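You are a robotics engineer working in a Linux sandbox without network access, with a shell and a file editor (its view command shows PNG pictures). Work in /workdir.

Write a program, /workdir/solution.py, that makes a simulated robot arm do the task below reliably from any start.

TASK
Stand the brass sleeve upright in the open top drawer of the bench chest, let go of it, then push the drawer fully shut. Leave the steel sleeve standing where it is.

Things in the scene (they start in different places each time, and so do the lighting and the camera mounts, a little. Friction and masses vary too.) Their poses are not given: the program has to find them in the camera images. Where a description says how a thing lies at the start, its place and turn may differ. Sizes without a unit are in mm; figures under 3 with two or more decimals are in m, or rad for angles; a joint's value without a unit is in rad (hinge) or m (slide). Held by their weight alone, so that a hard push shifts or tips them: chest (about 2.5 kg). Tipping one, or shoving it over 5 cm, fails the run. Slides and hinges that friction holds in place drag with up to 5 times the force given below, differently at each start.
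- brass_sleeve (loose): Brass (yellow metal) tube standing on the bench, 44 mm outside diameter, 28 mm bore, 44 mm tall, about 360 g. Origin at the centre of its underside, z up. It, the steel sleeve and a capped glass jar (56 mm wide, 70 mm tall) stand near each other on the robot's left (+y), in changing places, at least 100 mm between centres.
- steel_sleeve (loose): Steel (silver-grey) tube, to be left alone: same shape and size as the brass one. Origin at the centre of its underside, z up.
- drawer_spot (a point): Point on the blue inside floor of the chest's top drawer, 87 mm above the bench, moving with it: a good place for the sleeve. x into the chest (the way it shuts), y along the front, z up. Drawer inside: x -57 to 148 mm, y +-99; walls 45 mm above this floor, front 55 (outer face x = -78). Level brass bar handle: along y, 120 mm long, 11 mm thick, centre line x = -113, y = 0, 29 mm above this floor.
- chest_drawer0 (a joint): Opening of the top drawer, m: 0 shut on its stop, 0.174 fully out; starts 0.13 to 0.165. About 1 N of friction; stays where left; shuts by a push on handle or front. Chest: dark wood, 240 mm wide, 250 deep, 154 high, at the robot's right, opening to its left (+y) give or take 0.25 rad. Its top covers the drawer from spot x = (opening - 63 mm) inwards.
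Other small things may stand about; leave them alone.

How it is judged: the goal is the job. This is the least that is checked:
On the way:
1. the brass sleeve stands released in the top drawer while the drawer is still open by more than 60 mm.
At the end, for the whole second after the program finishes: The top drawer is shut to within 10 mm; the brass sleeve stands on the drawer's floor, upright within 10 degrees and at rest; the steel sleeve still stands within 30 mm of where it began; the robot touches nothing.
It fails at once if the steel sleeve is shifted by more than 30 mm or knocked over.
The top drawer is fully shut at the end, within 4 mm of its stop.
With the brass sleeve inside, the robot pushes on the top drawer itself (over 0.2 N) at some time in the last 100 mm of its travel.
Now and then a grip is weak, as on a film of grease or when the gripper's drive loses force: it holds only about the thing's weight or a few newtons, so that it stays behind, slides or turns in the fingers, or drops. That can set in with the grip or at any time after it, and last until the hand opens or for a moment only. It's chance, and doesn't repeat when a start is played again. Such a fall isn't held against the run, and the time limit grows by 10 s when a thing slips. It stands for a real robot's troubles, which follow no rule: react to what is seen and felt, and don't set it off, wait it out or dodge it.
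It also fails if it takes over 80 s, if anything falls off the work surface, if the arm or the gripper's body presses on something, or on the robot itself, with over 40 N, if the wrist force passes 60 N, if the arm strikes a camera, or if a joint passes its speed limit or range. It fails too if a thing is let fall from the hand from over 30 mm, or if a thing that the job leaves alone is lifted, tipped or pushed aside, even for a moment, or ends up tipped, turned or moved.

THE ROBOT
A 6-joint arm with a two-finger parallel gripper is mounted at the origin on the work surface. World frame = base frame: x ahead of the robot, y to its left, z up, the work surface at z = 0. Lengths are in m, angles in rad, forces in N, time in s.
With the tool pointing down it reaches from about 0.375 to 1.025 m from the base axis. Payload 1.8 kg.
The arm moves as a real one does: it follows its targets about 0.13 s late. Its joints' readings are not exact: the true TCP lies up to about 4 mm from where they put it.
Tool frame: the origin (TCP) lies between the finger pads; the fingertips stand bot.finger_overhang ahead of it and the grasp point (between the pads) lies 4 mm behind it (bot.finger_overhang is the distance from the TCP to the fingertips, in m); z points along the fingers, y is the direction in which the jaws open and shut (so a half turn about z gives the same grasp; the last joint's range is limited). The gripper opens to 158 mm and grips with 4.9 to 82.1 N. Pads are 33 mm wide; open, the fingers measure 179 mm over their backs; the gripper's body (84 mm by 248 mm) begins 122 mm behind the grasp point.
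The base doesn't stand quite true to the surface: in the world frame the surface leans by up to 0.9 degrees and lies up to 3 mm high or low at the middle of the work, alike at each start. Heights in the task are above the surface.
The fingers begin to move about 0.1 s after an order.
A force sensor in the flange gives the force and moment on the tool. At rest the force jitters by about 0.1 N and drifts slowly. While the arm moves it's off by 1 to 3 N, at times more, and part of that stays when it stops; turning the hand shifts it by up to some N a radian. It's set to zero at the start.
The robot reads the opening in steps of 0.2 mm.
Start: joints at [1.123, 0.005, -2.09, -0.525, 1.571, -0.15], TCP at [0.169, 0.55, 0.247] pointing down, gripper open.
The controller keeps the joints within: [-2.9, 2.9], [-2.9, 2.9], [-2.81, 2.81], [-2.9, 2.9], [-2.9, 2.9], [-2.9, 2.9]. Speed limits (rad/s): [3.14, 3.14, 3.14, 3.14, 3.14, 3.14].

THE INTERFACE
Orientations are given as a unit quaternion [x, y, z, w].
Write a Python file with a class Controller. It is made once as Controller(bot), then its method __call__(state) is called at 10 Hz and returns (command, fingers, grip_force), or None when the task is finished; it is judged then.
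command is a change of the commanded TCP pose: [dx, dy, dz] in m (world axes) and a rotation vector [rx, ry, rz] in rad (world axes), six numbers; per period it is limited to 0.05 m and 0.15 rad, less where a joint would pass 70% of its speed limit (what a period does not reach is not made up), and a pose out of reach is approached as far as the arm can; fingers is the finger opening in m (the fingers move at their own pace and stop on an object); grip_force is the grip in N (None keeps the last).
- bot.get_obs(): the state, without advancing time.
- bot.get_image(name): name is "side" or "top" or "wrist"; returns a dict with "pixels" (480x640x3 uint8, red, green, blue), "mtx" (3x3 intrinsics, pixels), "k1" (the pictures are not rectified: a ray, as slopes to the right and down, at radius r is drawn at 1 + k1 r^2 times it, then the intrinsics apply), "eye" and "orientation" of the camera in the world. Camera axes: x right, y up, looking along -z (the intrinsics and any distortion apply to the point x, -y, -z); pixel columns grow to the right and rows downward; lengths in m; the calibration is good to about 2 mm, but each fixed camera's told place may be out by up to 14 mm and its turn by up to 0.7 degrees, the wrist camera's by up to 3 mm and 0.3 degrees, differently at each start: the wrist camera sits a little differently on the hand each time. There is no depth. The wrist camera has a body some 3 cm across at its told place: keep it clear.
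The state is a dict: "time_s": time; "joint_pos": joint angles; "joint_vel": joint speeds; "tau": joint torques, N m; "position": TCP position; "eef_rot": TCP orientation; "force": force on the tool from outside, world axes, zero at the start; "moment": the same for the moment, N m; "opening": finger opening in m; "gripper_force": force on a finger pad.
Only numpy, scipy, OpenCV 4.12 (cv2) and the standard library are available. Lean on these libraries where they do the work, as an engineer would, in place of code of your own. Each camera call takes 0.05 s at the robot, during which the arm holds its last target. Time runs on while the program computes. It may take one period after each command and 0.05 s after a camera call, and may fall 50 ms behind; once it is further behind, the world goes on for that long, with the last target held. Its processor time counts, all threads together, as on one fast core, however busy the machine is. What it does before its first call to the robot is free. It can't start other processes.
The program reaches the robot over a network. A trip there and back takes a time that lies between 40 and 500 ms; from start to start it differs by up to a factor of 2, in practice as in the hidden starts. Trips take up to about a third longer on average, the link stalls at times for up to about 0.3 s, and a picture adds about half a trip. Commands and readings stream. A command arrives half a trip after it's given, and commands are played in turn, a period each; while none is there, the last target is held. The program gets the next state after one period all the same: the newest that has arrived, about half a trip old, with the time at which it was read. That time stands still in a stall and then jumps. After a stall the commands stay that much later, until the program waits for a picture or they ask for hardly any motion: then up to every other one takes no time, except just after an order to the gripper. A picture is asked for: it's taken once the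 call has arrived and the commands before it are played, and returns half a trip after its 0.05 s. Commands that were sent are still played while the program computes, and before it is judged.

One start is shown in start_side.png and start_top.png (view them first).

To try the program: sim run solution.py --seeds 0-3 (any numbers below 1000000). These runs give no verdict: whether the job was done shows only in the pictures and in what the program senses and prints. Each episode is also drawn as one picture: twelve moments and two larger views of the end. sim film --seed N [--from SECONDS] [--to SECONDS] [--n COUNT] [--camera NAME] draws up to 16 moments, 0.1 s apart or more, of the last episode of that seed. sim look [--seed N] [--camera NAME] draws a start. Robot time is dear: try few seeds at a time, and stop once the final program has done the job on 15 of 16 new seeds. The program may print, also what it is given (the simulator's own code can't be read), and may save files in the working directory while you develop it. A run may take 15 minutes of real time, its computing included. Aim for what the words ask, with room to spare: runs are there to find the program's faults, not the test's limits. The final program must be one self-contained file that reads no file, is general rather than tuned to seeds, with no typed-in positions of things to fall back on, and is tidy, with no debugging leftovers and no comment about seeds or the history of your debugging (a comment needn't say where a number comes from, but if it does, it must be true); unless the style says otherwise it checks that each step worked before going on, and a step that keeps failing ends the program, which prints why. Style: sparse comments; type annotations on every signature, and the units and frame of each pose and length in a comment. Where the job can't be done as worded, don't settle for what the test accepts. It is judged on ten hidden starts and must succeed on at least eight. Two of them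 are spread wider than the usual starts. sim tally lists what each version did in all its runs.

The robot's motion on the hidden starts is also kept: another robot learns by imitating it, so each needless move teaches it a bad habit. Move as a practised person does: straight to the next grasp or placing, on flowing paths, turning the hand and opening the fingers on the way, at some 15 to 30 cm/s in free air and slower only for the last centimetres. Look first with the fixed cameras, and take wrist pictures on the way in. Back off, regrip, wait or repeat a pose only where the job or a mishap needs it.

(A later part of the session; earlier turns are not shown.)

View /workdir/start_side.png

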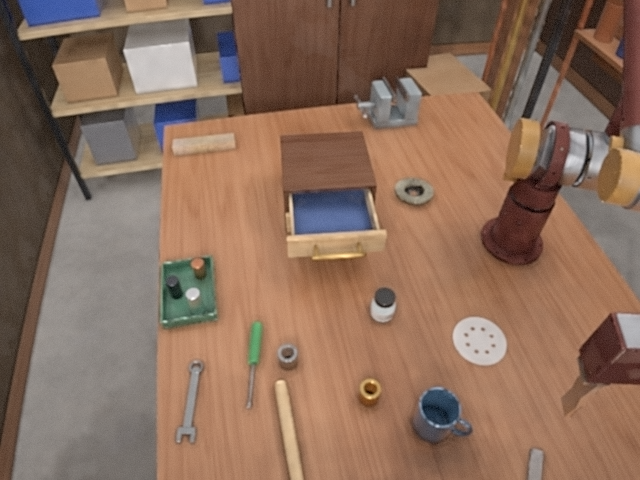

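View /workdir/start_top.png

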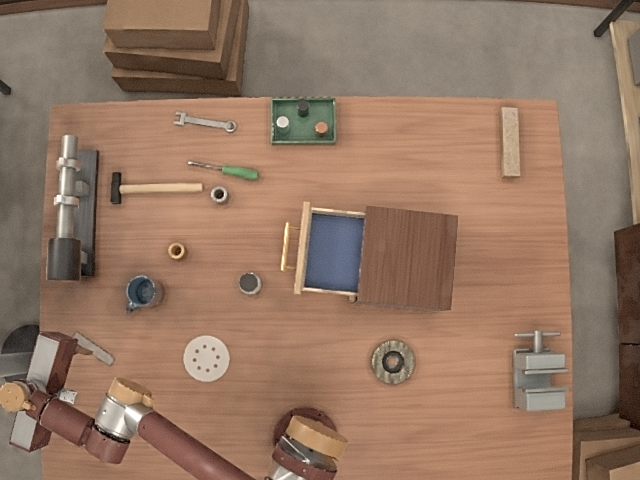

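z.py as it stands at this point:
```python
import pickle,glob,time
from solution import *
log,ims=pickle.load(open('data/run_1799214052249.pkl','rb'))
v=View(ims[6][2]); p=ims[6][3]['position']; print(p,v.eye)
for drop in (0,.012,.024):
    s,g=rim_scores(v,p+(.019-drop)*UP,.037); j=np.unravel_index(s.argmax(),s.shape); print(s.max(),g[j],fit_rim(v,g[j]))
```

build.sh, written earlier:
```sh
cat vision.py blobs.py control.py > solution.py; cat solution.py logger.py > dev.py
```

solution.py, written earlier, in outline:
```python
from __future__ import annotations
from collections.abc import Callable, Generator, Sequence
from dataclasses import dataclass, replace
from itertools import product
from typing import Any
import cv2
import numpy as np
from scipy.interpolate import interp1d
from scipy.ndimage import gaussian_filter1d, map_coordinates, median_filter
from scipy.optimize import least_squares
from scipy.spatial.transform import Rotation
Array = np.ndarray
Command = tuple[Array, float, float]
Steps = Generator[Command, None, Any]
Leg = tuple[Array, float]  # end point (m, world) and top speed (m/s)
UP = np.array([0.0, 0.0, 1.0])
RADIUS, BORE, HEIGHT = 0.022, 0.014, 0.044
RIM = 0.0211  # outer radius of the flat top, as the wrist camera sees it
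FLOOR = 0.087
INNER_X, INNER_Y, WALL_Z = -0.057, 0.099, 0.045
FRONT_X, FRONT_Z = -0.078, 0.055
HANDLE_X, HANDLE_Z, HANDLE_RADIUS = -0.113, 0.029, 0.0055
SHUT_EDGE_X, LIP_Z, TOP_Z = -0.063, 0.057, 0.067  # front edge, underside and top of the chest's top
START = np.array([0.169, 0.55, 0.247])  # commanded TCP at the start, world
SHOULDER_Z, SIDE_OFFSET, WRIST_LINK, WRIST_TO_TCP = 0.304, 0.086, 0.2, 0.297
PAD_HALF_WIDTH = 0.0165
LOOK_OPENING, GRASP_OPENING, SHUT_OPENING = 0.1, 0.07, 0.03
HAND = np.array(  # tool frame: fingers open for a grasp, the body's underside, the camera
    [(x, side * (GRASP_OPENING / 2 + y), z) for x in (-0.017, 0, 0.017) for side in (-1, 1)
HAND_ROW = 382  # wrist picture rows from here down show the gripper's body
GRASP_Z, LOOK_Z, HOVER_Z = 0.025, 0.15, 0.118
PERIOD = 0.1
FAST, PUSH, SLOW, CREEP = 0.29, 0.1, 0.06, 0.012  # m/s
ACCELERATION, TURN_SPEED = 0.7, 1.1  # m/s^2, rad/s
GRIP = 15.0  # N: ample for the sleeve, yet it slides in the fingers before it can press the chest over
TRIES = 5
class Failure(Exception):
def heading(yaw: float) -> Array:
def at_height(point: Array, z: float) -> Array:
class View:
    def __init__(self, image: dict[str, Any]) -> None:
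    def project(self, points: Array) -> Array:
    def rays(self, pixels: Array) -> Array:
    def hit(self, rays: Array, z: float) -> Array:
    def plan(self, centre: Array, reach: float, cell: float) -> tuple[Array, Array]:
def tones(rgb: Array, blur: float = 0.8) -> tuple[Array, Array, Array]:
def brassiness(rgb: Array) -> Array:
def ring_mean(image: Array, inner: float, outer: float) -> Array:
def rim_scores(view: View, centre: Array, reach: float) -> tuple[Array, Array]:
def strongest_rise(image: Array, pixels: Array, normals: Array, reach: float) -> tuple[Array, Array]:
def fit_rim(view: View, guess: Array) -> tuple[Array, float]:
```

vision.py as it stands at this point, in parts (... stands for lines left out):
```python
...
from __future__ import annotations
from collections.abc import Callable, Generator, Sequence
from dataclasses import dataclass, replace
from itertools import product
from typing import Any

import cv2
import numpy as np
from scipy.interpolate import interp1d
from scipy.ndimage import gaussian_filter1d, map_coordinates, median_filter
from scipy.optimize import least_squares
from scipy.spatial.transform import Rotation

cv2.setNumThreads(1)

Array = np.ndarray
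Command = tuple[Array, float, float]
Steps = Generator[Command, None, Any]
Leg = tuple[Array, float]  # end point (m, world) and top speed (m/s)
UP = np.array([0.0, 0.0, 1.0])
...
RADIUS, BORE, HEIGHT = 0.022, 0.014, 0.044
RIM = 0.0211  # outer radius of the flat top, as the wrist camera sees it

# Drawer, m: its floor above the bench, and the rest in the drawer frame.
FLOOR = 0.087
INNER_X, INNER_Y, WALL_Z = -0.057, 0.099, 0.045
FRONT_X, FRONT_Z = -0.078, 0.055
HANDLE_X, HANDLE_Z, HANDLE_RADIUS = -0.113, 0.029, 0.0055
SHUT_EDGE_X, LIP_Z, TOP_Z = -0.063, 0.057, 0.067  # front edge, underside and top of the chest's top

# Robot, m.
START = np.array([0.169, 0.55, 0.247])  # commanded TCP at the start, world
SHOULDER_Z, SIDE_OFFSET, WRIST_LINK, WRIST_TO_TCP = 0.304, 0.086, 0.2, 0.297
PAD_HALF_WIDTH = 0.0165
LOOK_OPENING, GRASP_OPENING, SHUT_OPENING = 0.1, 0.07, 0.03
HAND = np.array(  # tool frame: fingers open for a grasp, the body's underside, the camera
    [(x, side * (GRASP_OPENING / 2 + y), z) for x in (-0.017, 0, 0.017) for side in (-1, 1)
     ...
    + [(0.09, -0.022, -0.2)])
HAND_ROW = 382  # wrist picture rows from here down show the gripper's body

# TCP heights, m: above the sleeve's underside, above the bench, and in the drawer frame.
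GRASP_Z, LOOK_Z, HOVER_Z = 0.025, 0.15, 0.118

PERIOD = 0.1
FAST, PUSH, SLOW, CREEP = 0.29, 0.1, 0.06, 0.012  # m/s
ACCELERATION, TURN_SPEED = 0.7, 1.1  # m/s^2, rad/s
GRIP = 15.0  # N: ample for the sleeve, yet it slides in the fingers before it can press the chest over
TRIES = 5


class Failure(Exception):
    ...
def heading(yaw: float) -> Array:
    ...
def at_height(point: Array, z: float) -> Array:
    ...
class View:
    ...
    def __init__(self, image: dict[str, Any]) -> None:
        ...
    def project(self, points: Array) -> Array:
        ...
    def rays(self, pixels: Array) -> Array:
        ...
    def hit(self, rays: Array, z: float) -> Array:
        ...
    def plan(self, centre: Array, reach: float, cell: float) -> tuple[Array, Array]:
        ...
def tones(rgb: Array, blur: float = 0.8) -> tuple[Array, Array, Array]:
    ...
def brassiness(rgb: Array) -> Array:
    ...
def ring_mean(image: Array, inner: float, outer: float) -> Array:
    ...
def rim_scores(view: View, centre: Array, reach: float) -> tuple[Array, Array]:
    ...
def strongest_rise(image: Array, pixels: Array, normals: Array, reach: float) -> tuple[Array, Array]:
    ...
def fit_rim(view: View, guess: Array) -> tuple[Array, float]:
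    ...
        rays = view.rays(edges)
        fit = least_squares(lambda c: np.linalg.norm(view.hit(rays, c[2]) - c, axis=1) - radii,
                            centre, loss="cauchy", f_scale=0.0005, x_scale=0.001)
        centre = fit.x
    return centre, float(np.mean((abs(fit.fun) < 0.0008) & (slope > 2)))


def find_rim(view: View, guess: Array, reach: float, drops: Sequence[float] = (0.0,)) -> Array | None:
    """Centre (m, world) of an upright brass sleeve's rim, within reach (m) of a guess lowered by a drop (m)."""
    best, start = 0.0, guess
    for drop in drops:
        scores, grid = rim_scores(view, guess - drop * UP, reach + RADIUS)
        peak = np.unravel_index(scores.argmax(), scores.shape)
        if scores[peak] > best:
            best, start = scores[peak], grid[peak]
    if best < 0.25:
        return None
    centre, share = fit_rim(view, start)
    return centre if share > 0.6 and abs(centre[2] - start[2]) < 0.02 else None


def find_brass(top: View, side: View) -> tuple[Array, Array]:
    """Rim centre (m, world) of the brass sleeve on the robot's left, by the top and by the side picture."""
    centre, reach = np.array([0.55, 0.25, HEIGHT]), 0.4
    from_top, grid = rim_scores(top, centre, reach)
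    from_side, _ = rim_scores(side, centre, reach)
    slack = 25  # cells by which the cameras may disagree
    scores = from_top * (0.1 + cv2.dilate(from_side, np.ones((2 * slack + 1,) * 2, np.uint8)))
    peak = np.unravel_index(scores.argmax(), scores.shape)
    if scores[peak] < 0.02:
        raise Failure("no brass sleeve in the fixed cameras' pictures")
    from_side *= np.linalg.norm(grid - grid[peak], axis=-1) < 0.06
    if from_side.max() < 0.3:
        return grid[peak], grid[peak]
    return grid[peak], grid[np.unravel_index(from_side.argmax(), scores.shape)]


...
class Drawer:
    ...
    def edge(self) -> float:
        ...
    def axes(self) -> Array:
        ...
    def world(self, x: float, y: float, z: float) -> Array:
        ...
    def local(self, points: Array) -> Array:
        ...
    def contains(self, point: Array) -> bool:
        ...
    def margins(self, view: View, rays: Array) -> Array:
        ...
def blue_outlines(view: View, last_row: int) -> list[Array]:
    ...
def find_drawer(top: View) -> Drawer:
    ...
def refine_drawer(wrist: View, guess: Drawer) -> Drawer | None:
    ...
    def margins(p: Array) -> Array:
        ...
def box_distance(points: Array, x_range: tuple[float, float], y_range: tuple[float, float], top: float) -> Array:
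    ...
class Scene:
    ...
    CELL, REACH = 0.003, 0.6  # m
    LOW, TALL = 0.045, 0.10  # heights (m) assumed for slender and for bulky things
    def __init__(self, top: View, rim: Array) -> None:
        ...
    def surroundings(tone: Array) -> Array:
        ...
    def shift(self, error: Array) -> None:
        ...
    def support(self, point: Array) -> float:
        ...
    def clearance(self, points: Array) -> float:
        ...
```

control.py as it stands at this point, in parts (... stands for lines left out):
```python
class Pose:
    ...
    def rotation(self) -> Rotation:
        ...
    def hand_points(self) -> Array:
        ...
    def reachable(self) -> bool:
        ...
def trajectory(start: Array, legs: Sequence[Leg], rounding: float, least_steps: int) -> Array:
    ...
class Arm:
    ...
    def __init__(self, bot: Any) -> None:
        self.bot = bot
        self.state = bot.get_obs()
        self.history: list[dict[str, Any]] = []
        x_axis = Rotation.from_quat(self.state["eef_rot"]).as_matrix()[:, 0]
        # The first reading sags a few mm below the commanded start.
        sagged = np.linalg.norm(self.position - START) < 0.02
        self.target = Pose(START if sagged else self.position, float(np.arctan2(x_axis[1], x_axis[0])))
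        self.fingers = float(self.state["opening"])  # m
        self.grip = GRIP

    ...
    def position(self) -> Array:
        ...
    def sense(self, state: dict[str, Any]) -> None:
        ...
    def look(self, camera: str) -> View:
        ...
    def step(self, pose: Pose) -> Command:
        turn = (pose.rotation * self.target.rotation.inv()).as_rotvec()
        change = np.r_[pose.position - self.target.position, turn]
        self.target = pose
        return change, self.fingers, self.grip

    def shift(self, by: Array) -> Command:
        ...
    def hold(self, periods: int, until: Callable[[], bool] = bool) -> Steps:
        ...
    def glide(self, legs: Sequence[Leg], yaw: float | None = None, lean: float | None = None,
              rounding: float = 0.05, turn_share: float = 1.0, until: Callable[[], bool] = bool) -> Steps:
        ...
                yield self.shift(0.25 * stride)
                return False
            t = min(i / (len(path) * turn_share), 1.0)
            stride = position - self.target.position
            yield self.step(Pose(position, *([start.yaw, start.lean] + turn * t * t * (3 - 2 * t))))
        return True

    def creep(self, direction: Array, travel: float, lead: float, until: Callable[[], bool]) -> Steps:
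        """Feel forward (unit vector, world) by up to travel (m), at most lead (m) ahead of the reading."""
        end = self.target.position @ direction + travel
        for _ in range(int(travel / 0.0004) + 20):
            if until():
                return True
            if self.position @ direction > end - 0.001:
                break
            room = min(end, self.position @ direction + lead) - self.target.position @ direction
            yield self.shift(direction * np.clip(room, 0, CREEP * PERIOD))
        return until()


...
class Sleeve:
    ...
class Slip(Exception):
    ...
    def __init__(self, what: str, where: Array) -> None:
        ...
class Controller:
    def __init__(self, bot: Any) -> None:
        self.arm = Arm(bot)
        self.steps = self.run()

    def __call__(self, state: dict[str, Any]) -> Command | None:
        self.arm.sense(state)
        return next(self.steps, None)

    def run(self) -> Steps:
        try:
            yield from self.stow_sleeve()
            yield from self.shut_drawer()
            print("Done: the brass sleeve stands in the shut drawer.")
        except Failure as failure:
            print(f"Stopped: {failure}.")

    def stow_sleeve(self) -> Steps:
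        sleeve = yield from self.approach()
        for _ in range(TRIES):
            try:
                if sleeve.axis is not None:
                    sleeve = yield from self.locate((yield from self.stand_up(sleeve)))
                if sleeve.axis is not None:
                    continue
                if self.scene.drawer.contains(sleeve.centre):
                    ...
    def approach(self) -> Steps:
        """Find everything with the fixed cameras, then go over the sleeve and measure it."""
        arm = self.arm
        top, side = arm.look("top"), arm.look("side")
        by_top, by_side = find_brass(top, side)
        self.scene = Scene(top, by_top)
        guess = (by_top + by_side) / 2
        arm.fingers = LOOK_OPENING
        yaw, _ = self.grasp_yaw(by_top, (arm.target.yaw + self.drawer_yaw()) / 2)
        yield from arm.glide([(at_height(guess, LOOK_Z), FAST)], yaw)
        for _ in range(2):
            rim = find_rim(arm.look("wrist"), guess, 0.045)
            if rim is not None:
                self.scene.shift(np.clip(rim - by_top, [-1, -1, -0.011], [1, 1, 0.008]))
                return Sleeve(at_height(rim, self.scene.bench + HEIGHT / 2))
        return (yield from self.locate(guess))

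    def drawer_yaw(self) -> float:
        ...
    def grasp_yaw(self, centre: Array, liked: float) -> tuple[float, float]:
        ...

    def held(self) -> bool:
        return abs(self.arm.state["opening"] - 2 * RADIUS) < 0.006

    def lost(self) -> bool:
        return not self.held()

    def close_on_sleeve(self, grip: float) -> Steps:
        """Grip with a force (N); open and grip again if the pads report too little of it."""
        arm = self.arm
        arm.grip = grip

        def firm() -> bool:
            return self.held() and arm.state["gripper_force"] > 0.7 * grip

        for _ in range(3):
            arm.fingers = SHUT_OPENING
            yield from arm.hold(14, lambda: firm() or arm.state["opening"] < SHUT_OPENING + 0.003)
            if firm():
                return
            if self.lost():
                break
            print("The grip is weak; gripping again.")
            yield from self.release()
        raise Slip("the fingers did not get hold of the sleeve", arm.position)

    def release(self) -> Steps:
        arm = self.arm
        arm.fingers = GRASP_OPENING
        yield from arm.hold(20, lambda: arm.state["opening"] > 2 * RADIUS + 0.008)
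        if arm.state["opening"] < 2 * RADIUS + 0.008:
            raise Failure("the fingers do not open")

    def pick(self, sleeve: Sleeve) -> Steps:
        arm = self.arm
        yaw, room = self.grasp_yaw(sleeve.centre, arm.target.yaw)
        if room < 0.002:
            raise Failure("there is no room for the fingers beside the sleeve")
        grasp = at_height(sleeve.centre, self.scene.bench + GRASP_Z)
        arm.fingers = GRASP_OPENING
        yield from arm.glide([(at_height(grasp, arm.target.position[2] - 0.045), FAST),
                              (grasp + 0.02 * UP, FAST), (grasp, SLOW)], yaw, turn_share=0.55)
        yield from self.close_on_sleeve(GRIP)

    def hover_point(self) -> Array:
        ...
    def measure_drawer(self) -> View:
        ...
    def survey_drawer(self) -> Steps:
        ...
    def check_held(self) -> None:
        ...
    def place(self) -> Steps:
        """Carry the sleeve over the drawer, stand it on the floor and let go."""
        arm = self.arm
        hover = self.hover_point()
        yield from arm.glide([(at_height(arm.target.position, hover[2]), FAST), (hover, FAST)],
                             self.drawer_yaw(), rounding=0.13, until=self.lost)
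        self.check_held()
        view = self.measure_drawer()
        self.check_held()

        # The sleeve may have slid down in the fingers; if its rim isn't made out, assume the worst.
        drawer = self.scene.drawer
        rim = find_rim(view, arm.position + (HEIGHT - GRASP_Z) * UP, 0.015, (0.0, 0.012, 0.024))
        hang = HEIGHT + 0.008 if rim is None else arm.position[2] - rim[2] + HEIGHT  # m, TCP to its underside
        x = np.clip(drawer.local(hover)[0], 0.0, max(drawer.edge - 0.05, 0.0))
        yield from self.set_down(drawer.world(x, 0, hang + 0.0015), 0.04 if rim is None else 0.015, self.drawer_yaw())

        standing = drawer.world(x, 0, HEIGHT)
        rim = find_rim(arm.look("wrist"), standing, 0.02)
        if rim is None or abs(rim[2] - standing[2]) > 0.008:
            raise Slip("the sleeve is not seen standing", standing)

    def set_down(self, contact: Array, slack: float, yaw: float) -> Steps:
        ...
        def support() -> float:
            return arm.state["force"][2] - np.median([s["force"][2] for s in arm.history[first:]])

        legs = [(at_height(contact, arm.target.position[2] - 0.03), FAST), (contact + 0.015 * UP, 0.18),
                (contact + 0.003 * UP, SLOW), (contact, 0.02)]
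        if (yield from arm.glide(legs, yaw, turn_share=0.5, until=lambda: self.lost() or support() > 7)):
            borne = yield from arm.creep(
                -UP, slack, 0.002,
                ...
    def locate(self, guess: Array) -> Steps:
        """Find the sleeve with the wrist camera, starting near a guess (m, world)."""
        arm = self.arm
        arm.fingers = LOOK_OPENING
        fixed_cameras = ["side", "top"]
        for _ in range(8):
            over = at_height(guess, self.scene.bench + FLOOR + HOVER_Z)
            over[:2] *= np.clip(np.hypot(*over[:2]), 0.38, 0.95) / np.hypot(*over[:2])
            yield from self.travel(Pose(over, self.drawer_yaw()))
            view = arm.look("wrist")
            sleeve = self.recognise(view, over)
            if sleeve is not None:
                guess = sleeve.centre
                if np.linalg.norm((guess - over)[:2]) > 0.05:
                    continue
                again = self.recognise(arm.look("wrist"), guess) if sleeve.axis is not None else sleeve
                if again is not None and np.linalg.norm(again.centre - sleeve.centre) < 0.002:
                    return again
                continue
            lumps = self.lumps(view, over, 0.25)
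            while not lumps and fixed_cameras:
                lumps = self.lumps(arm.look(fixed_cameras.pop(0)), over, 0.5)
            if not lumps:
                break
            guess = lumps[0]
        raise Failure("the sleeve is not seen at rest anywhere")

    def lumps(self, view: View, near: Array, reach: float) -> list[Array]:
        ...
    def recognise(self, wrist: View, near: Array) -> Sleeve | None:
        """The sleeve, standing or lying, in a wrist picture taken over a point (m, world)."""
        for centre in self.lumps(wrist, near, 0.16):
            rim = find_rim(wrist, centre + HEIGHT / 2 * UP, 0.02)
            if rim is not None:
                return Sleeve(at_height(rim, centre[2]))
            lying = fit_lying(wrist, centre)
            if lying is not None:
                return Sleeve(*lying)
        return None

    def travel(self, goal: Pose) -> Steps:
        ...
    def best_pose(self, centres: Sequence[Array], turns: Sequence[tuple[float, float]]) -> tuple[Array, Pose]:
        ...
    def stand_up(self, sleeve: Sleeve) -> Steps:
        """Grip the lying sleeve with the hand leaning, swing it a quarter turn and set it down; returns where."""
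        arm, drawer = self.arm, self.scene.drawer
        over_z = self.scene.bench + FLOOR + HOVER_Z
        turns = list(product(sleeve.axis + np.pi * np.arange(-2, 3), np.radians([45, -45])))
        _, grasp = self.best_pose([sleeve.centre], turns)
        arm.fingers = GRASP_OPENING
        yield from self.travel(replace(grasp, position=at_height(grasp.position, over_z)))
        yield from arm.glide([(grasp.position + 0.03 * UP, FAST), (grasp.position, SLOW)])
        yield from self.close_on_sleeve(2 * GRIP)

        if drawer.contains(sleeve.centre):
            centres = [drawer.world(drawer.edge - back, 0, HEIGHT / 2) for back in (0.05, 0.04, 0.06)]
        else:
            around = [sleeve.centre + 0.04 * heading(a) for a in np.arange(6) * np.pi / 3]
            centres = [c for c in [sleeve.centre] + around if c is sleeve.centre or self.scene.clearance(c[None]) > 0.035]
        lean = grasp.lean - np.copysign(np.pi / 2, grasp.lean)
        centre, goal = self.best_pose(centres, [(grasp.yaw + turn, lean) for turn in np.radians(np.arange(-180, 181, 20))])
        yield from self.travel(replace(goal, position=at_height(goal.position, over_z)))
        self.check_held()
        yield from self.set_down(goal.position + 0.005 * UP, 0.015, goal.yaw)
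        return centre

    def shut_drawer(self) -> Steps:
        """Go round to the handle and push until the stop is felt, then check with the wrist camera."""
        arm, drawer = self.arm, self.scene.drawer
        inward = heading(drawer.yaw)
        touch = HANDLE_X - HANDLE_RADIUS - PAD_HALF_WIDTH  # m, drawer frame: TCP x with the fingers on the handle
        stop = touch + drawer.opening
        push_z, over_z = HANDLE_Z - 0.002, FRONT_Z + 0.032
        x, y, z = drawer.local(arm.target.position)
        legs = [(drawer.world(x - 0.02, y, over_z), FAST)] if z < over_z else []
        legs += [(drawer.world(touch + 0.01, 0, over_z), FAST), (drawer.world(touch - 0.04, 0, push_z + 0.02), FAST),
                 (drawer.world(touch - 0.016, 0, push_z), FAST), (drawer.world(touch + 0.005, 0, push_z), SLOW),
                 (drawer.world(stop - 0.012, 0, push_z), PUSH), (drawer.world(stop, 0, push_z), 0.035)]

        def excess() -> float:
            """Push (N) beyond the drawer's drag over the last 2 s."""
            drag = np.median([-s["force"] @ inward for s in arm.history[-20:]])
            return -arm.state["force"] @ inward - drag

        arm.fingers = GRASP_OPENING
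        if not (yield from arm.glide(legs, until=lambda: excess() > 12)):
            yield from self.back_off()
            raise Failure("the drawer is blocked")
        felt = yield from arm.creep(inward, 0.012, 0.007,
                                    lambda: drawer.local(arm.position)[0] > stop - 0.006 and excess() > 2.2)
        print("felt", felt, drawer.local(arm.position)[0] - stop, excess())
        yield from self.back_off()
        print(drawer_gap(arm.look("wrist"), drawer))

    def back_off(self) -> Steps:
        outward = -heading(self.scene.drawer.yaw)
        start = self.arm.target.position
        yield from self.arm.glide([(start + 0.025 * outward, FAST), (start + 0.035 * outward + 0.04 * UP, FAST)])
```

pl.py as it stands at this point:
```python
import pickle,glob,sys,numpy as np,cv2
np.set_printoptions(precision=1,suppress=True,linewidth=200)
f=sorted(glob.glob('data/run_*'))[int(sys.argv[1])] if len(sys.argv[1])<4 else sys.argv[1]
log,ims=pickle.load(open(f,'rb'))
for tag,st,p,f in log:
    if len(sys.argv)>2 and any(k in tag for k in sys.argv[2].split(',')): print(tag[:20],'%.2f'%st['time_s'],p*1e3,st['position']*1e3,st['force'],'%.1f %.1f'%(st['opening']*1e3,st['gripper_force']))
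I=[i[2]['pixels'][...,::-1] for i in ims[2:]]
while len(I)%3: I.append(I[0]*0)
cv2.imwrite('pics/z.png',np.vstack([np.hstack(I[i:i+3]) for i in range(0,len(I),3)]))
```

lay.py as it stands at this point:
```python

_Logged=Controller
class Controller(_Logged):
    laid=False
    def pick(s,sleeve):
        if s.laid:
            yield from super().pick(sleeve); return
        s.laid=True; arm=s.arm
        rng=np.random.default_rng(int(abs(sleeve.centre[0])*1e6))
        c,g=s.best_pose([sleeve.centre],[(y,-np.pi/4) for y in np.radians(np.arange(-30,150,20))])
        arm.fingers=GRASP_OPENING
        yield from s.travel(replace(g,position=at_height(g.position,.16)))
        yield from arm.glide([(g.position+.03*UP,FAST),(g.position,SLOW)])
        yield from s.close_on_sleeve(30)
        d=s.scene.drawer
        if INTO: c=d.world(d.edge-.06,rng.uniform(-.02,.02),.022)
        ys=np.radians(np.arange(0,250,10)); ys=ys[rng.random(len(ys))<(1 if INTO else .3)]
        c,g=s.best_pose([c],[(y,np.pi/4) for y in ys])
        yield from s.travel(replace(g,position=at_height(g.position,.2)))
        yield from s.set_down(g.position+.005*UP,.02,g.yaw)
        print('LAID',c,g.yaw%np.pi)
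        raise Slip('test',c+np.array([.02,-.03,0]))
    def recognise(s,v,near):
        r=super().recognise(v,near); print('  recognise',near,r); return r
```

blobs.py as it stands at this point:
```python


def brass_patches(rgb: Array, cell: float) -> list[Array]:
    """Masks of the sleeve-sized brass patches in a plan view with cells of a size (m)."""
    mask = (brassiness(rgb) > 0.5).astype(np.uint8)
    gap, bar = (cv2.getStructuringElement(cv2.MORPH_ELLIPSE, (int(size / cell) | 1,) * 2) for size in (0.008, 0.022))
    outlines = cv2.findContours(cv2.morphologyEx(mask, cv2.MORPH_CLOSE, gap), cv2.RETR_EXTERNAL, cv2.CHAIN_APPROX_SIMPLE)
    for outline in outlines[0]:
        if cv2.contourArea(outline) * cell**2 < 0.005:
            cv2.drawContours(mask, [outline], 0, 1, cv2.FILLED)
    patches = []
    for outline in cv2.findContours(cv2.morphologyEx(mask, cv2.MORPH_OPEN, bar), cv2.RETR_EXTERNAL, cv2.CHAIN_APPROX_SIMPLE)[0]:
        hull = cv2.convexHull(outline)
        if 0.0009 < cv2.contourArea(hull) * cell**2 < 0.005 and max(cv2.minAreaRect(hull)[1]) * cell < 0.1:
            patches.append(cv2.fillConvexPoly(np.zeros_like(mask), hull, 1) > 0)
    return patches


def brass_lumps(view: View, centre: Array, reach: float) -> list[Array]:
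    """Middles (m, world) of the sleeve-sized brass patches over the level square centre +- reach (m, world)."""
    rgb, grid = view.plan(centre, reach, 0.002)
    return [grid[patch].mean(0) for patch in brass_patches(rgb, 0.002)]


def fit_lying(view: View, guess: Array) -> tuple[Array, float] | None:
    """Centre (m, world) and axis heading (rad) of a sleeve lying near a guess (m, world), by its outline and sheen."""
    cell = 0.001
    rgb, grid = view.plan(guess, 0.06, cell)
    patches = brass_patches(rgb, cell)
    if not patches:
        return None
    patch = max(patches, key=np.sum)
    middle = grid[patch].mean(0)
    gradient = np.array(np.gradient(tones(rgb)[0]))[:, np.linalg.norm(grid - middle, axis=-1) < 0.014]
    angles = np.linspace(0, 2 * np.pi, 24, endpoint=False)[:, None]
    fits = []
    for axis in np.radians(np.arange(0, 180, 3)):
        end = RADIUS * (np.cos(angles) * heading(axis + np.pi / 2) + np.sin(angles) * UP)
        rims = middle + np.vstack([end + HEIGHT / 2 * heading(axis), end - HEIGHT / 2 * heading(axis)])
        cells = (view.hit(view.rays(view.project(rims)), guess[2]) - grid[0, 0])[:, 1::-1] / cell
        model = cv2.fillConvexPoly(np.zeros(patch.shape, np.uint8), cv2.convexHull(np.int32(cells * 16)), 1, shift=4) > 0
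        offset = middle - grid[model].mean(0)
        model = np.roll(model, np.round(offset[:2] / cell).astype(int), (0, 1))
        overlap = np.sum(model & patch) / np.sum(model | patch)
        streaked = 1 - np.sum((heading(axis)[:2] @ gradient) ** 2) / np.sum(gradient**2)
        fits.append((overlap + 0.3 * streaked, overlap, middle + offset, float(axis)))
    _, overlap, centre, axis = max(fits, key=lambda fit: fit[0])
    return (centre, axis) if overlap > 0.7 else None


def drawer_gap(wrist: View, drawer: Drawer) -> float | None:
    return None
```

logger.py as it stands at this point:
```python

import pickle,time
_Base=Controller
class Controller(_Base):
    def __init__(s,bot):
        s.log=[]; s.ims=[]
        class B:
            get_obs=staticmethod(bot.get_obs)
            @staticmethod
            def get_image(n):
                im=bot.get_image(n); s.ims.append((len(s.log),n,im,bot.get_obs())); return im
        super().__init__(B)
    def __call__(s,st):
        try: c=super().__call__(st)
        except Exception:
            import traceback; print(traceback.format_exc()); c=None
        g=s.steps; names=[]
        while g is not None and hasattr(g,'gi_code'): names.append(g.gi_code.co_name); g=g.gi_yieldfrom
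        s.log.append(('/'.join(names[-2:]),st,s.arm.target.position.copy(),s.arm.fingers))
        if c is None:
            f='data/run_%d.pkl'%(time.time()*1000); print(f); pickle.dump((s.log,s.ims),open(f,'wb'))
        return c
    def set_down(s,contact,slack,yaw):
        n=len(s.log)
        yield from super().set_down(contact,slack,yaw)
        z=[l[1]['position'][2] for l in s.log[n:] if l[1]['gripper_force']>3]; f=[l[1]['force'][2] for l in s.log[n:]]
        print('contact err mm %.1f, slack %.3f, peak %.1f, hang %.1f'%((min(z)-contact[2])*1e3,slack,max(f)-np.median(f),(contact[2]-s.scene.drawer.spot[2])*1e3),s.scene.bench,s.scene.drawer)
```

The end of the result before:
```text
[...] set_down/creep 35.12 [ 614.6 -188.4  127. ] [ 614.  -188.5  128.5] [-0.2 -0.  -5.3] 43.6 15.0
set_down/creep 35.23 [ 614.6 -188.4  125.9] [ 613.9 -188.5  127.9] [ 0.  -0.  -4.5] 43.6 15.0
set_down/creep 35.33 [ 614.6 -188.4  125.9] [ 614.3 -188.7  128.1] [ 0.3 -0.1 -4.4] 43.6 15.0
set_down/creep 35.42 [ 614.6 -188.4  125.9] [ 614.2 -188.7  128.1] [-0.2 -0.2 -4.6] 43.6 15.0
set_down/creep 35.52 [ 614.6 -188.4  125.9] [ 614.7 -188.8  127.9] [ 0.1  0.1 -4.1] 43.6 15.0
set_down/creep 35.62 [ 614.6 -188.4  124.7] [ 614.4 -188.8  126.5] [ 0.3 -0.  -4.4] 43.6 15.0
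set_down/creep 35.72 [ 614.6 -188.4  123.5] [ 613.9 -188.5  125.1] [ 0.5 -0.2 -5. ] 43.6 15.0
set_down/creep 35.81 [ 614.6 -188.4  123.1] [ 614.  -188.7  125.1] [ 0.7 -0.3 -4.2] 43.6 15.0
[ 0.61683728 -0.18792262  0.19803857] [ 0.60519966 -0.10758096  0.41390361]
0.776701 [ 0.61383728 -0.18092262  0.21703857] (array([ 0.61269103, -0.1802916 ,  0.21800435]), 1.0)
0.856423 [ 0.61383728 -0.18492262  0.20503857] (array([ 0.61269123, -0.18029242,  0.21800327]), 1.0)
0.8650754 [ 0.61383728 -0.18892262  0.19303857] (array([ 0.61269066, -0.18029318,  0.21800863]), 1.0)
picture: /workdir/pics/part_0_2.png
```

```bash
cd /workdir; sim film --seed 2 --from 19.5 --to 26 --n 12 --camera wrist; python3 pl.py -1 l | sed -n '/ 19.78/,/ 23.27/p'
```

View /workdir/pics/part_0_2.png

```text
picture: /workdir/pics/part_1_2.png
close_on_sleeve/hold 19.78 [381.6 168.8  19.4] [381.7 168.1  19. ] [ 0.3 -0.9 -1. ] 67.9 0.0
close_on_sleeve/hold 19.88 [381.6 168.8  19.4] [382.  168.2  18.8] [-4.8 -0.4  7.1] 47.0 5.4
travel/glide 19.98 [381.6 168.8  22.5] [381.7 168.1  18.7] [ 1.1 -0.3 -2.3] 44.3 29.7
travel/glide 20.07 [381.6 168.8  31.9] [381.6 168.1  18.7] [ 1.2 -0.6 -2.6] 44.3 29.7
travel/glide 20.18 [381.6 168.8  47.5] [381.3 168.3  18.7] [ 0.5 -0.4 -2.7] 44.3 29.7
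travel/glide 20.28 [381.6 168.8  69.3] [381.2 168.4  18.7] [ 0.6 -0.6 -3.3] 44.3 29.7
travel/glide 20.38 [381.6 168.8  96.2] [381.1 168.4  18.7] [ 0.4 -0.7 -3.2] 44.3 29.7
travel/glide 20.48 [381.6 168.8 123.5] [380.9 168.4  18.8] [ 0.9  0.6 -4.9] 44.3 29.7
travel/glide 20.57 [381.6 168.8 150.4] [379.7 168.1  20.9] [-0.1 -0.8 -7.8] 44.3 29.7
travel/glide 20.68 [381.6 168.8 172.2] [379.1 168.3  29.6] [ 0.1 -0.1 -6.8] 44.3 29.7
travel/glide 20.78 [381.6 168.8 187.8] [378.5 168.7  46.1] [ 1.1 -0.4 -6.6] 44.3 29.7
travel/glide 20.88 [381.6 168.8 197.1] [375.3 170.   64.4] [-0.7  0.2 -6.1] 44.3 29.7
travel/glide 20.98 [381.6 168.8 200.3] [375.  170.4  91.5] [ 1.   0.3 -5.1] 44.3 29.7
travel/glide 21.08 [381.6 168.8 200.3] [375.9 170.1 118.3] [ 1.2  0.3 -4.5] 44.3 29.7
travel/glide 21.18 [381.6 168.9 200.3] [376.1 170.2 143.8] [-0.5  0.2 -3.9] 44.3 29.7
travel/glide 21.27 [381.6 169.  200.3] [376.3 170.  162. ] [-0.3  0.  -4. ] 44.3 29.7
travel/glide 21.38 [381.6 169.1 200.3] [376.1 170.1 180.4] [ 0.4 -0.1 -4.2] 44.3 29.7
travel/glide 21.48 [381.7 169.2 200.3] [375.8 170.1 188.9] [ 0.1 -0.8 -3.5] 44.3 29.7
travel/glide 21.58 [381.7 169.4 200.3] [376.  169.8 193.4] [-1.  -0.6 -5.5] 44.3 29.7
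travel/glide 21.68 [381.8 169.6 200.3] [377.9 168.4 195.7] [ 0.7 -1.5 -3.9] 44.3 29.7
travel/glide 21.78 [381.8 169.9 200.3] [378.2 167.1 196. ] [-1.2 -0.9 -7.1] 44.3 29.7
travel/glide 21.88 [381.9 170.2 200.3] [382.2 166.5 199.8] [ 1.6 -2.2 -3. ] 44.3 29.7
travel/glide 21.98 [382.  170.5 200.3] [380.8 166.5 198.4] [ 0.1 -1.6 -5.7] 44.3 29.7
travel/glide 22.08 [382.  170.9 200.3] [380.5 167.  198.1] [ 0.7 -1.  -4.8] 44.3 29.7
travel/glide 22.18 [382.1 171.2 200.3] [379.9 167.6 197.6] [ 1.4 -0.9 -2.3] 44.3 29.7
travel/glide 22.28 [382.2 171.5 200.3] [375.8 167.8 194.1] [-1.3 -1.6 -5.8] 44.3 29.7
travel/glide 22.38 [382.3 171.8 200.3] [377.1 168.8 196.4] [ 1.1 -1.  -3.2] 44.3 29.7
travel/glide 22.48 [382.3 172.1 200.3] [377.8 169.1 197. ] [-1.  -0.8 -5.8] 44.3 29.7
travel/glide 22.58 [382.4 172.3 200.3] [379.8 170.1 198.8] [ 0.6 -1.6 -3.7] 44.3 29.7
travel/glide 22.68 [382.4 172.5 200.3] [379.3 170.9 198.2] [-0.1  0.  -4. ] 44.3 29.7
travel/glide 22.78 [382.4 172.6 200.3] [379.1 171.6 197.8] [-1.2 -0.1 -3.4] 44.3 29.7
travel/glide 22.88 [382.5 172.7 200.3] [379.2 172.4 197.7] [-0.3 -0.5 -3.9] 44.3 29.7
travel/glide 22.98 [382.5 172.8 200.3] [379.  172.9 197.4] [-0.5 -0.4 -4.3] 44.3 29.7
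travel/glide 23.08 [382.5 172.9 200.3] [379.  173.4 197.1] [ 0.1  0.2 -4.5] 44.3 29.7
travel/glide 23.18 [382.5 172.9 200.3] [379.  173.7 196.8] [ 0.7  0.1 -4. ] 44.3 29.7
set_down/glide 23.27 [382.5 172.9 196.9] [379.  173.9 196.6] [ 0.2  0.3 -4.5] 44.3 29.7
```

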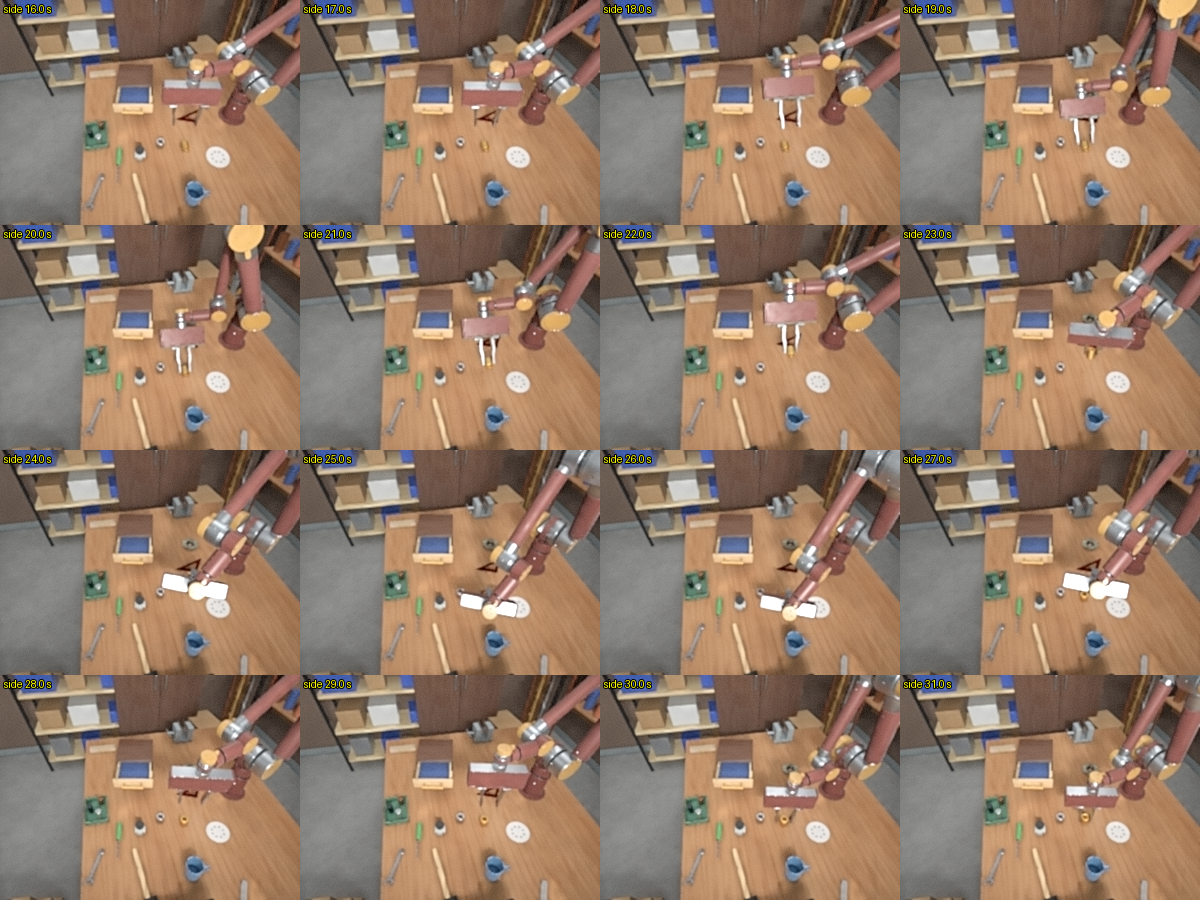

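```bash
cd /workdir; python3 - <<'E'
import re
s=open('vision.py').read()
a=s.index("def find_rim("); b=s.index("def find_brass(")
s=s[:a]+'''def find_rim(view: View, guess: Array, reach: float, rise: float) -> Array | None:
    """Centre (m, world) of an upright brass sleeve's rim, within reach (m) and a rise or fall (m) of a guess."""
    scores, grid = rim_scores(view, guess, reach + RADIUS)
    if scores.max() < 0.2:
        return None
    centre, share = fit_rim(view, grid[np.unravel_index(scores.argmax(), scores.shape)])
    return centre if share > 0.6 and abs(centre[2] - guess[2]) < rise else None


'''+s[b:]
s=s.replace("FAST, PUSH, SLOW, CREEP = 0.29, 0.1, 0.06, 0.012","FAST, PUSH, SLOW = 0.29, 0.1, 0.06")
open('vision.py','w').write(s)
s=open('control.py').read()
s=s.replace("guess, 0.045)","guess, 0.045, 0.025)")
s=s.replace("arm.position + (HEIGHT - GRASP_Z) * UP, 0.015, (0.0, 0.012, 0.024))","arm.position + 0.01 * UP, 0.015, 0.025)")
s=s.replace('''        rim = find_rim(arm.look("wrist"), standing, 0.02)
        if rim is None or abs(rim[2] - standing[2]) > 0.008:
''','''        if find_rim(arm.look("wrist"), standing, 0.02, 0.008) is None:
''')
s=s.replace("centre + HEIGHT / 2 * UP, 0.02)","centre + HEIGHT / 2 * UP, 0.02, 0.025)")
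s=s.replace('''def creep(self, direction: Array, travel: float, lead: float, until: Callable[[], bool]) -> Steps:
        """Feel forward (unit vector, world) by up to travel (m), at most lead (m) ahead of the reading."""''','''def creep(self, direction: Array, travel: float, speed: float, until: Callable[[], bool]) -> Steps:
        """Feel forward (unit vector, world) by up to travel (m) at a speed (m/s), never far ahead of the reading."""
        lead = 0.6 * speed''')
s=s.replace("int(travel / 0.0004) + 20","int(2 * travel / (speed * PERIOD)) + 20").replace("CREEP * PERIOD","speed * PERIOD")
s=s.replace("-UP, slack, 0.002,","-UP, slack, 0.005,").replace("inward, 0.012, 0.007,","inward, 0.012, 0.011,")
s=s.replace("goal.position + 0.005 * UP, 0.015,","goal.position + 0.015 * UP, 0.025,")
s=s.replace("close_on_sleeve(2 * GRIP)","close_on_sleeve()").replace("close_on_sleeve(GRIP)","close_on_sleeve()")
s=s.replace('''(self, grip: float) -> Steps:
        """Grip with a force (N); open and grip again if the pads report too little of it."""
        arm = self.arm
        arm.grip = grip
''','''(self) -> Steps:
        """Grip; open and grip again if the pads report too little force."""
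        arm = self.arm
''').replace("0.7 * grip","0.7 * GRIP").replace("        self.grip = GRIP\n","").replace("self.fingers, self.grip","self.fingers, GRIP")
open('control.py','w').write(s)
E
sed -i 's/close_on_sleeve(30)/close_on_sleeve()/' lay.py; sh build.sh
cat > z.py <<'E'
import pickle,glob,time
from solution import *
from scipy.signal import find_peaks
np.set_printoptions(precision=4,suppress=True,linewidth=200)
for f in sorted(glob.glob('data/run_*')):
    log,ims=pickle.load(open(f,'rb'))
    V=[View(i[2]) for i in ims]; d=find_drawer(V[0]); d=replace(d,spot=d.spot-[0,0,.005]); d=refine_drawer(V[-3],d); w=V[-1]
    xs=HANDLE_X+d.opening+np.arange(-.045,.02,.0005); ys=np.arange(-.015,.016,.002)
    G=np.array([[d.world(x,y,HANDLE_Z) for y in ys] for x in xs])
    rgb=cv2.remap(w.pixels,w.project(G).astype(np.float32),None,1)
    pr=np.median(tones(rgb)[1],1)
    pk,pp=find_peaks(pr,prominence=.06,width=6)
    c=np.interp((pp['left_ips']+pp['right_ips'])/2,np.arange(len(xs)),xs); e=d.local(w.eye)
    print(c-HANDLE_X-d.opening,pp['prominences'],pp['widths'],'zlow',e[2]-(e[2]-HANDLE_Z)*(c[1]-e[0])/(c[0]-e[0]) if len(c)>1 else None,e-[d.opening,0,0])
E
python3 z.py
```

```text
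[-0.0195  0.0067] [0.2257 0.2017] [16.7361 20.5528] zlow -0.037302355114003816 [-0.2318 -0.0234  0.2801]
[-0.0242  0.0028] [0.2284 0.1435] [16.0613 18.7068] zlow -0.039047822679743716 [-0.2366 -0.0242  0.2792]
[-0.0224  0.0033] [0.2615 0.2214] [17.2859 21.7388] zlow -0.036786011809403274 [-0.234  -0.0226  0.2817]
[-0.0241  0.0015] [0.3037 0.2189] [17.5953 21.8794] zlow -0.037032914712264164 [-0.2342 -0.023   0.2795]
[-0.0189  0.0077] [0.2458 0.1814] [18.145  21.8511] zlow -0.03780234407582411 [-0.233  -0.0219  0.2823]
```

```bash
cd /workdir; python3 - <<'E'
s=open('blobs.py').read()
s=s[:s.index("def drawer_gap")]+'''def drawer_gap(wrist: View, drawer: Drawer) -> float | None:
    """How far (m) the drawer's handle stands out beyond that of the drawer below; None if they aren't made out."""
    shut = HANDLE_X + drawer.opening  # m, drawer frame: where the handle should be
    xs = shut + np.arange(-0.045, 0.022, 0.0005)
    strip = np.array([[drawer.world(x, y, HANDLE_Z) for y in np.linspace(-0.015, 0.015, 15)] for x in xs])
    rgb = cv2.remap(wrist.pixels, wrist.project(strip).astype(np.float32), None, cv2.INTER_LINEAR)
    bars = find_peaks(np.median(tones(rgb)[1], axis=1), prominence=0.08, width=10)[1]
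    if len(bars["widths"]) < 2:
        return None
    lower, upper = np.interp((bars["left_ips"] + bars["right_ips"])[:2] / 2, np.arange(len(xs)), xs)
    eye_x, _, eye_z = drawer.local(wrist.eye)
    lower = eye_x + (lower - eye_x) * (eye_z - LOWER_HANDLE_Z) / (eye_z - HANDLE_Z)
    return float(lower - upper) if abs(upper - shut) < 0.018 else None
'''
open('blobs.py','w').write(s)
s=open('vision.py').read()
s=s.replace("from scipy.spatial","from scipy.signal import find_peaks\nfrom scipy.spatial")
s=s.replace("SHUT_EDGE_X, LIP","LOWER_HANDLE_Z = -0.037\nSHUT_EDGE_X, LIP")
open('vision.py','w').write(s)
s=open('control.py').read()
a=s.index("        arm.fingers = GRASP_OPENING\n        if not (yield from arm.glide(legs, until=lambda: excess"); b=s.index("    def back_off")
s=s[:a]+'''        def at_stop() -> bool:
            return drawer.local(arm.position)[0] > stop - 0.006 and excess() > 2.2

        arm.fingers = GRASP_OPENING
        for _ in range(3):
            free = yield from arm.glide(legs, until=lambda: excess() > 12)
            felt = free and (yield from arm.creep(inward, 0.012, 0.009, at_stop))
            reached = drawer.local(arm.position)[0]
            yield from self.back_off()
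            if not free:
                raise Failure("the drawer is blocked")
            gap = drawer_gap(arm.look("wrist"), drawer)
            if felt if gap is None else gap < 0.002:
                return
            print("The drawer is not seen to be shut; pushing again.")
            stop = reached + (gap or 0.0)
            legs = [(drawer.world(reached - 0.025, 0, push_z), FAST), (drawer.world(stop, 0, push_z), 0.035)]
        raise Failure("the drawer does not shut")

'''+s[b:]
s=s.replace('''            sleeve = self.recognise(view, over)
''','''            if self.scene.drawer.contains(over):
                self.scene.drawer = refine_drawer(view, self.scene.drawer) or self.scene.drawer
            sleeve = self.recognise(view, over)
''')
open('control.py','w').write(s)
s=open('logger.py').read()
s+='''    def back_off(s):
        d=s.scene.drawer; n=len(s.log); print('stop err mm %.1f'%((d.local(s.arm.position)[0]+.135-d.opening)*1e3),'drag %.1f'%np.median([-l[1]['force']@heading(d.yaw) for l in s.log[-20:]]), 'now %.1f'%(-s.arm.state['force']@heading(d.yaw)))
        yield from super().back_off()
_gap=drawer_gap
def drawer_gap(w,d):
    g=_gap(w,d); print('gap mm',g and round(g*1e3,1)); return g
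_rim=find_rim
def find_rim(v,g,*a):
    r=_rim(v,g,*a); print('  rim',None if r is None else ((r-g)*1e3).round(1),'%.2f'%rim_scores(v,g,.05)[0].max(),r is not None and '%.2f'%fit_rim(v,r)[1]) if VERBOSE else 0; return r
VERBOSE=False
'''
s=s.replace("s.scene.bench,s.scene.drawer)","'bench %.1f floor %.1f open %.1f'%(s.scene.bench*1e3,s.scene.drawer.spot[2]*1e3,s.scene.drawer.opening*1e3))")
open('logger.py','w').write(s)
E
sh build.sh; (cat dev.py lay.py; echo INTO=True) > laydev.py; sim run laydev.py --seeds 3; python3 pl.py -1; sim run dev.py --seeds 20-27 | grep -v drawn
```

View /workdir/pics/z.png

```text
seed 3: ran (7.52 s, 0.15 s of it while the program computed)
  peaks (forces smoothed over 0.04 s; joint_speed as a share of its limit): {'wrist_N': 1.76, 'joint_speed': 0.41}
  printed:
    Stopped: there is no room to stand the lying sleeve up.
    data/run_1799214191177.pkl
seed 3 drawn, picture: /workdir/pics/film_21_3.png
1 run
seed 20: ran (17.87 s, 0.17 s of it while the program computed)
  peaks (forces smoothed over 0.04 s; joint_speed as a share of its limit): {'wrist_N': 8.12, 'joint_speed': 0.24}
  printed:
    contact err mm 1.5, slack 0.015, peak 11.0, hang 24.0 bench -4.3 floor 79.2 open 145.4
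    stop err mm -0.3 drag 4.9 now 7.1
    gap mm -0.2
    Done: the brass sleeve stands in the shut drawer.
    data/run_1799214213483.pkl
seed 21: ran (18.63 s, 0.17 s of it while the program computed)
  peaks (forces smoothed over 0.04 s; joint_speed as a share of its limit): {'wrist_N': 8.98, 'joint_speed': 0.22}
  printed:
    contact err mm 1.6, slack 0.015, peak 12.1, hang 23.0 bench -5.9 floor 79.4 open 152.5
    stop err mm 0.2 drag 2.7 now 6.2
    gap mm -0.4
    Done: the brass sleeve stands in the shut drawer.
    data/run_1799214214693.pkl
seed 22: ran (27.22 s, 0.16 s of it while the program computed)
  peaks (forces smoothed over 0.04 s; joint_speed as a share of its limit): {'wrist_N': 8.43, 'joint_speed': 0.22}
  printed:
    At 6.6 s the sleeve slipped from the fingers; looking for it again.
    At 11.0 s the sleeve slipped from the fingers; looking for it again.
    contact err mm 1.9, slack 0.015, peak 10.1, hang 24.1 bench -4.7 floor 77.8 open 146.6
    stop err mm -1.0 drag 2.5 now 6.8
    gap mm -0.8
    Done: the brass sleeve stands in the shut drawer.
    data/run_1799214248367.pkl
seed 23: ran (16.7 s, 0.17 s of it while the program computed)
  peaks (forces smoothed over 0.04 s; joint_speed as a share of its limit): {'wrist_N': 8.29, 'joint_speed': 0.27}
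  printed:
    contact err mm 1.6, slack 0.015, peak 11.8, hang 23.6 bench -3.0 floor 79.9 open 153.8
    stop err mm -1.9 drag 4.2 now 7.3
    gap mm -0.1
    Done: the brass sleeve stands in the shut drawer.
    data/run_1799214213524.pkl
seed 24: ran (19.41 s, 0.15 s of it while the program computed)
  peaks (forces smoothed over 0.04 s; joint_speed as a share of its limit): {'wrist_N': 9.64, 'joint_speed': 0.19}
  printed:
    contact err mm -0.1, slack 0.015, peak 12.2, hang 24.9 bench -6.7 floor 78.3 open 150.6
    stop err mm 11.2 drag 4.1 now 4.5
    gap mm -0.6
    Done: the brass sleeve stands in the shut drawer.
    data/run_1799214234850.pkl
seed 25: ran (16.22 s, 0.16 s of it while the program computed)
  peaks (forces smoothed over 0.04 s; joint_speed as a share of its limit): {'wrist_N': 11.06, 'joint_speed': 0.33}
  printed:
    contact err mm -1.2, slack 0.015, peak 9.5, hang 26.8 bench -2.4 floor 79.9 open 130.1
    stop err mm -1.2 drag 2.1 now 6.3
    gap mm -0.7
    Done: the brass sleeve stands in the shut drawer.
    data/run_1799214233263.pkl
seed 26: ran (17.04 s, 0.15 s of it while the program computed)
  peaks (forces smoothed over 0.04 s; joint_speed as a share of its limit): {'wrist_N': 14.15, 'joint_speed': 0.23}
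  printed:
    contact err mm 0.4, slack 0.015, peak 10.2, hang 24.4 bench -5.1 floor 80.4 open 159.5
    stop err mm -4.9 drag 2.2 now 10.0
    gap mm -0.6
    Done: the brass sleeve stands in the shut drawer.
    data/run_1799214236968.pkl
seed 27: ran (16.83 s, 0.15 s of it while the program computed)
  peaks (forces smoothed over 0.04 s; joint_speed as a share of its limit): {'wrist_N': 9.14, 'joint_speed': 0.24}
  printed:
    contact err mm 1.7, slack 0.015, peak 10.7, hang 23.9 bench -5.9 floor 78.7 open 162.8
    stop err mm 0.1 drag 3.2 now 6.1
    gap mm -0.4
    Done: the brass sleeve stands in the shut drawer.
    data/run_1799214251818.pkl
8 run
```

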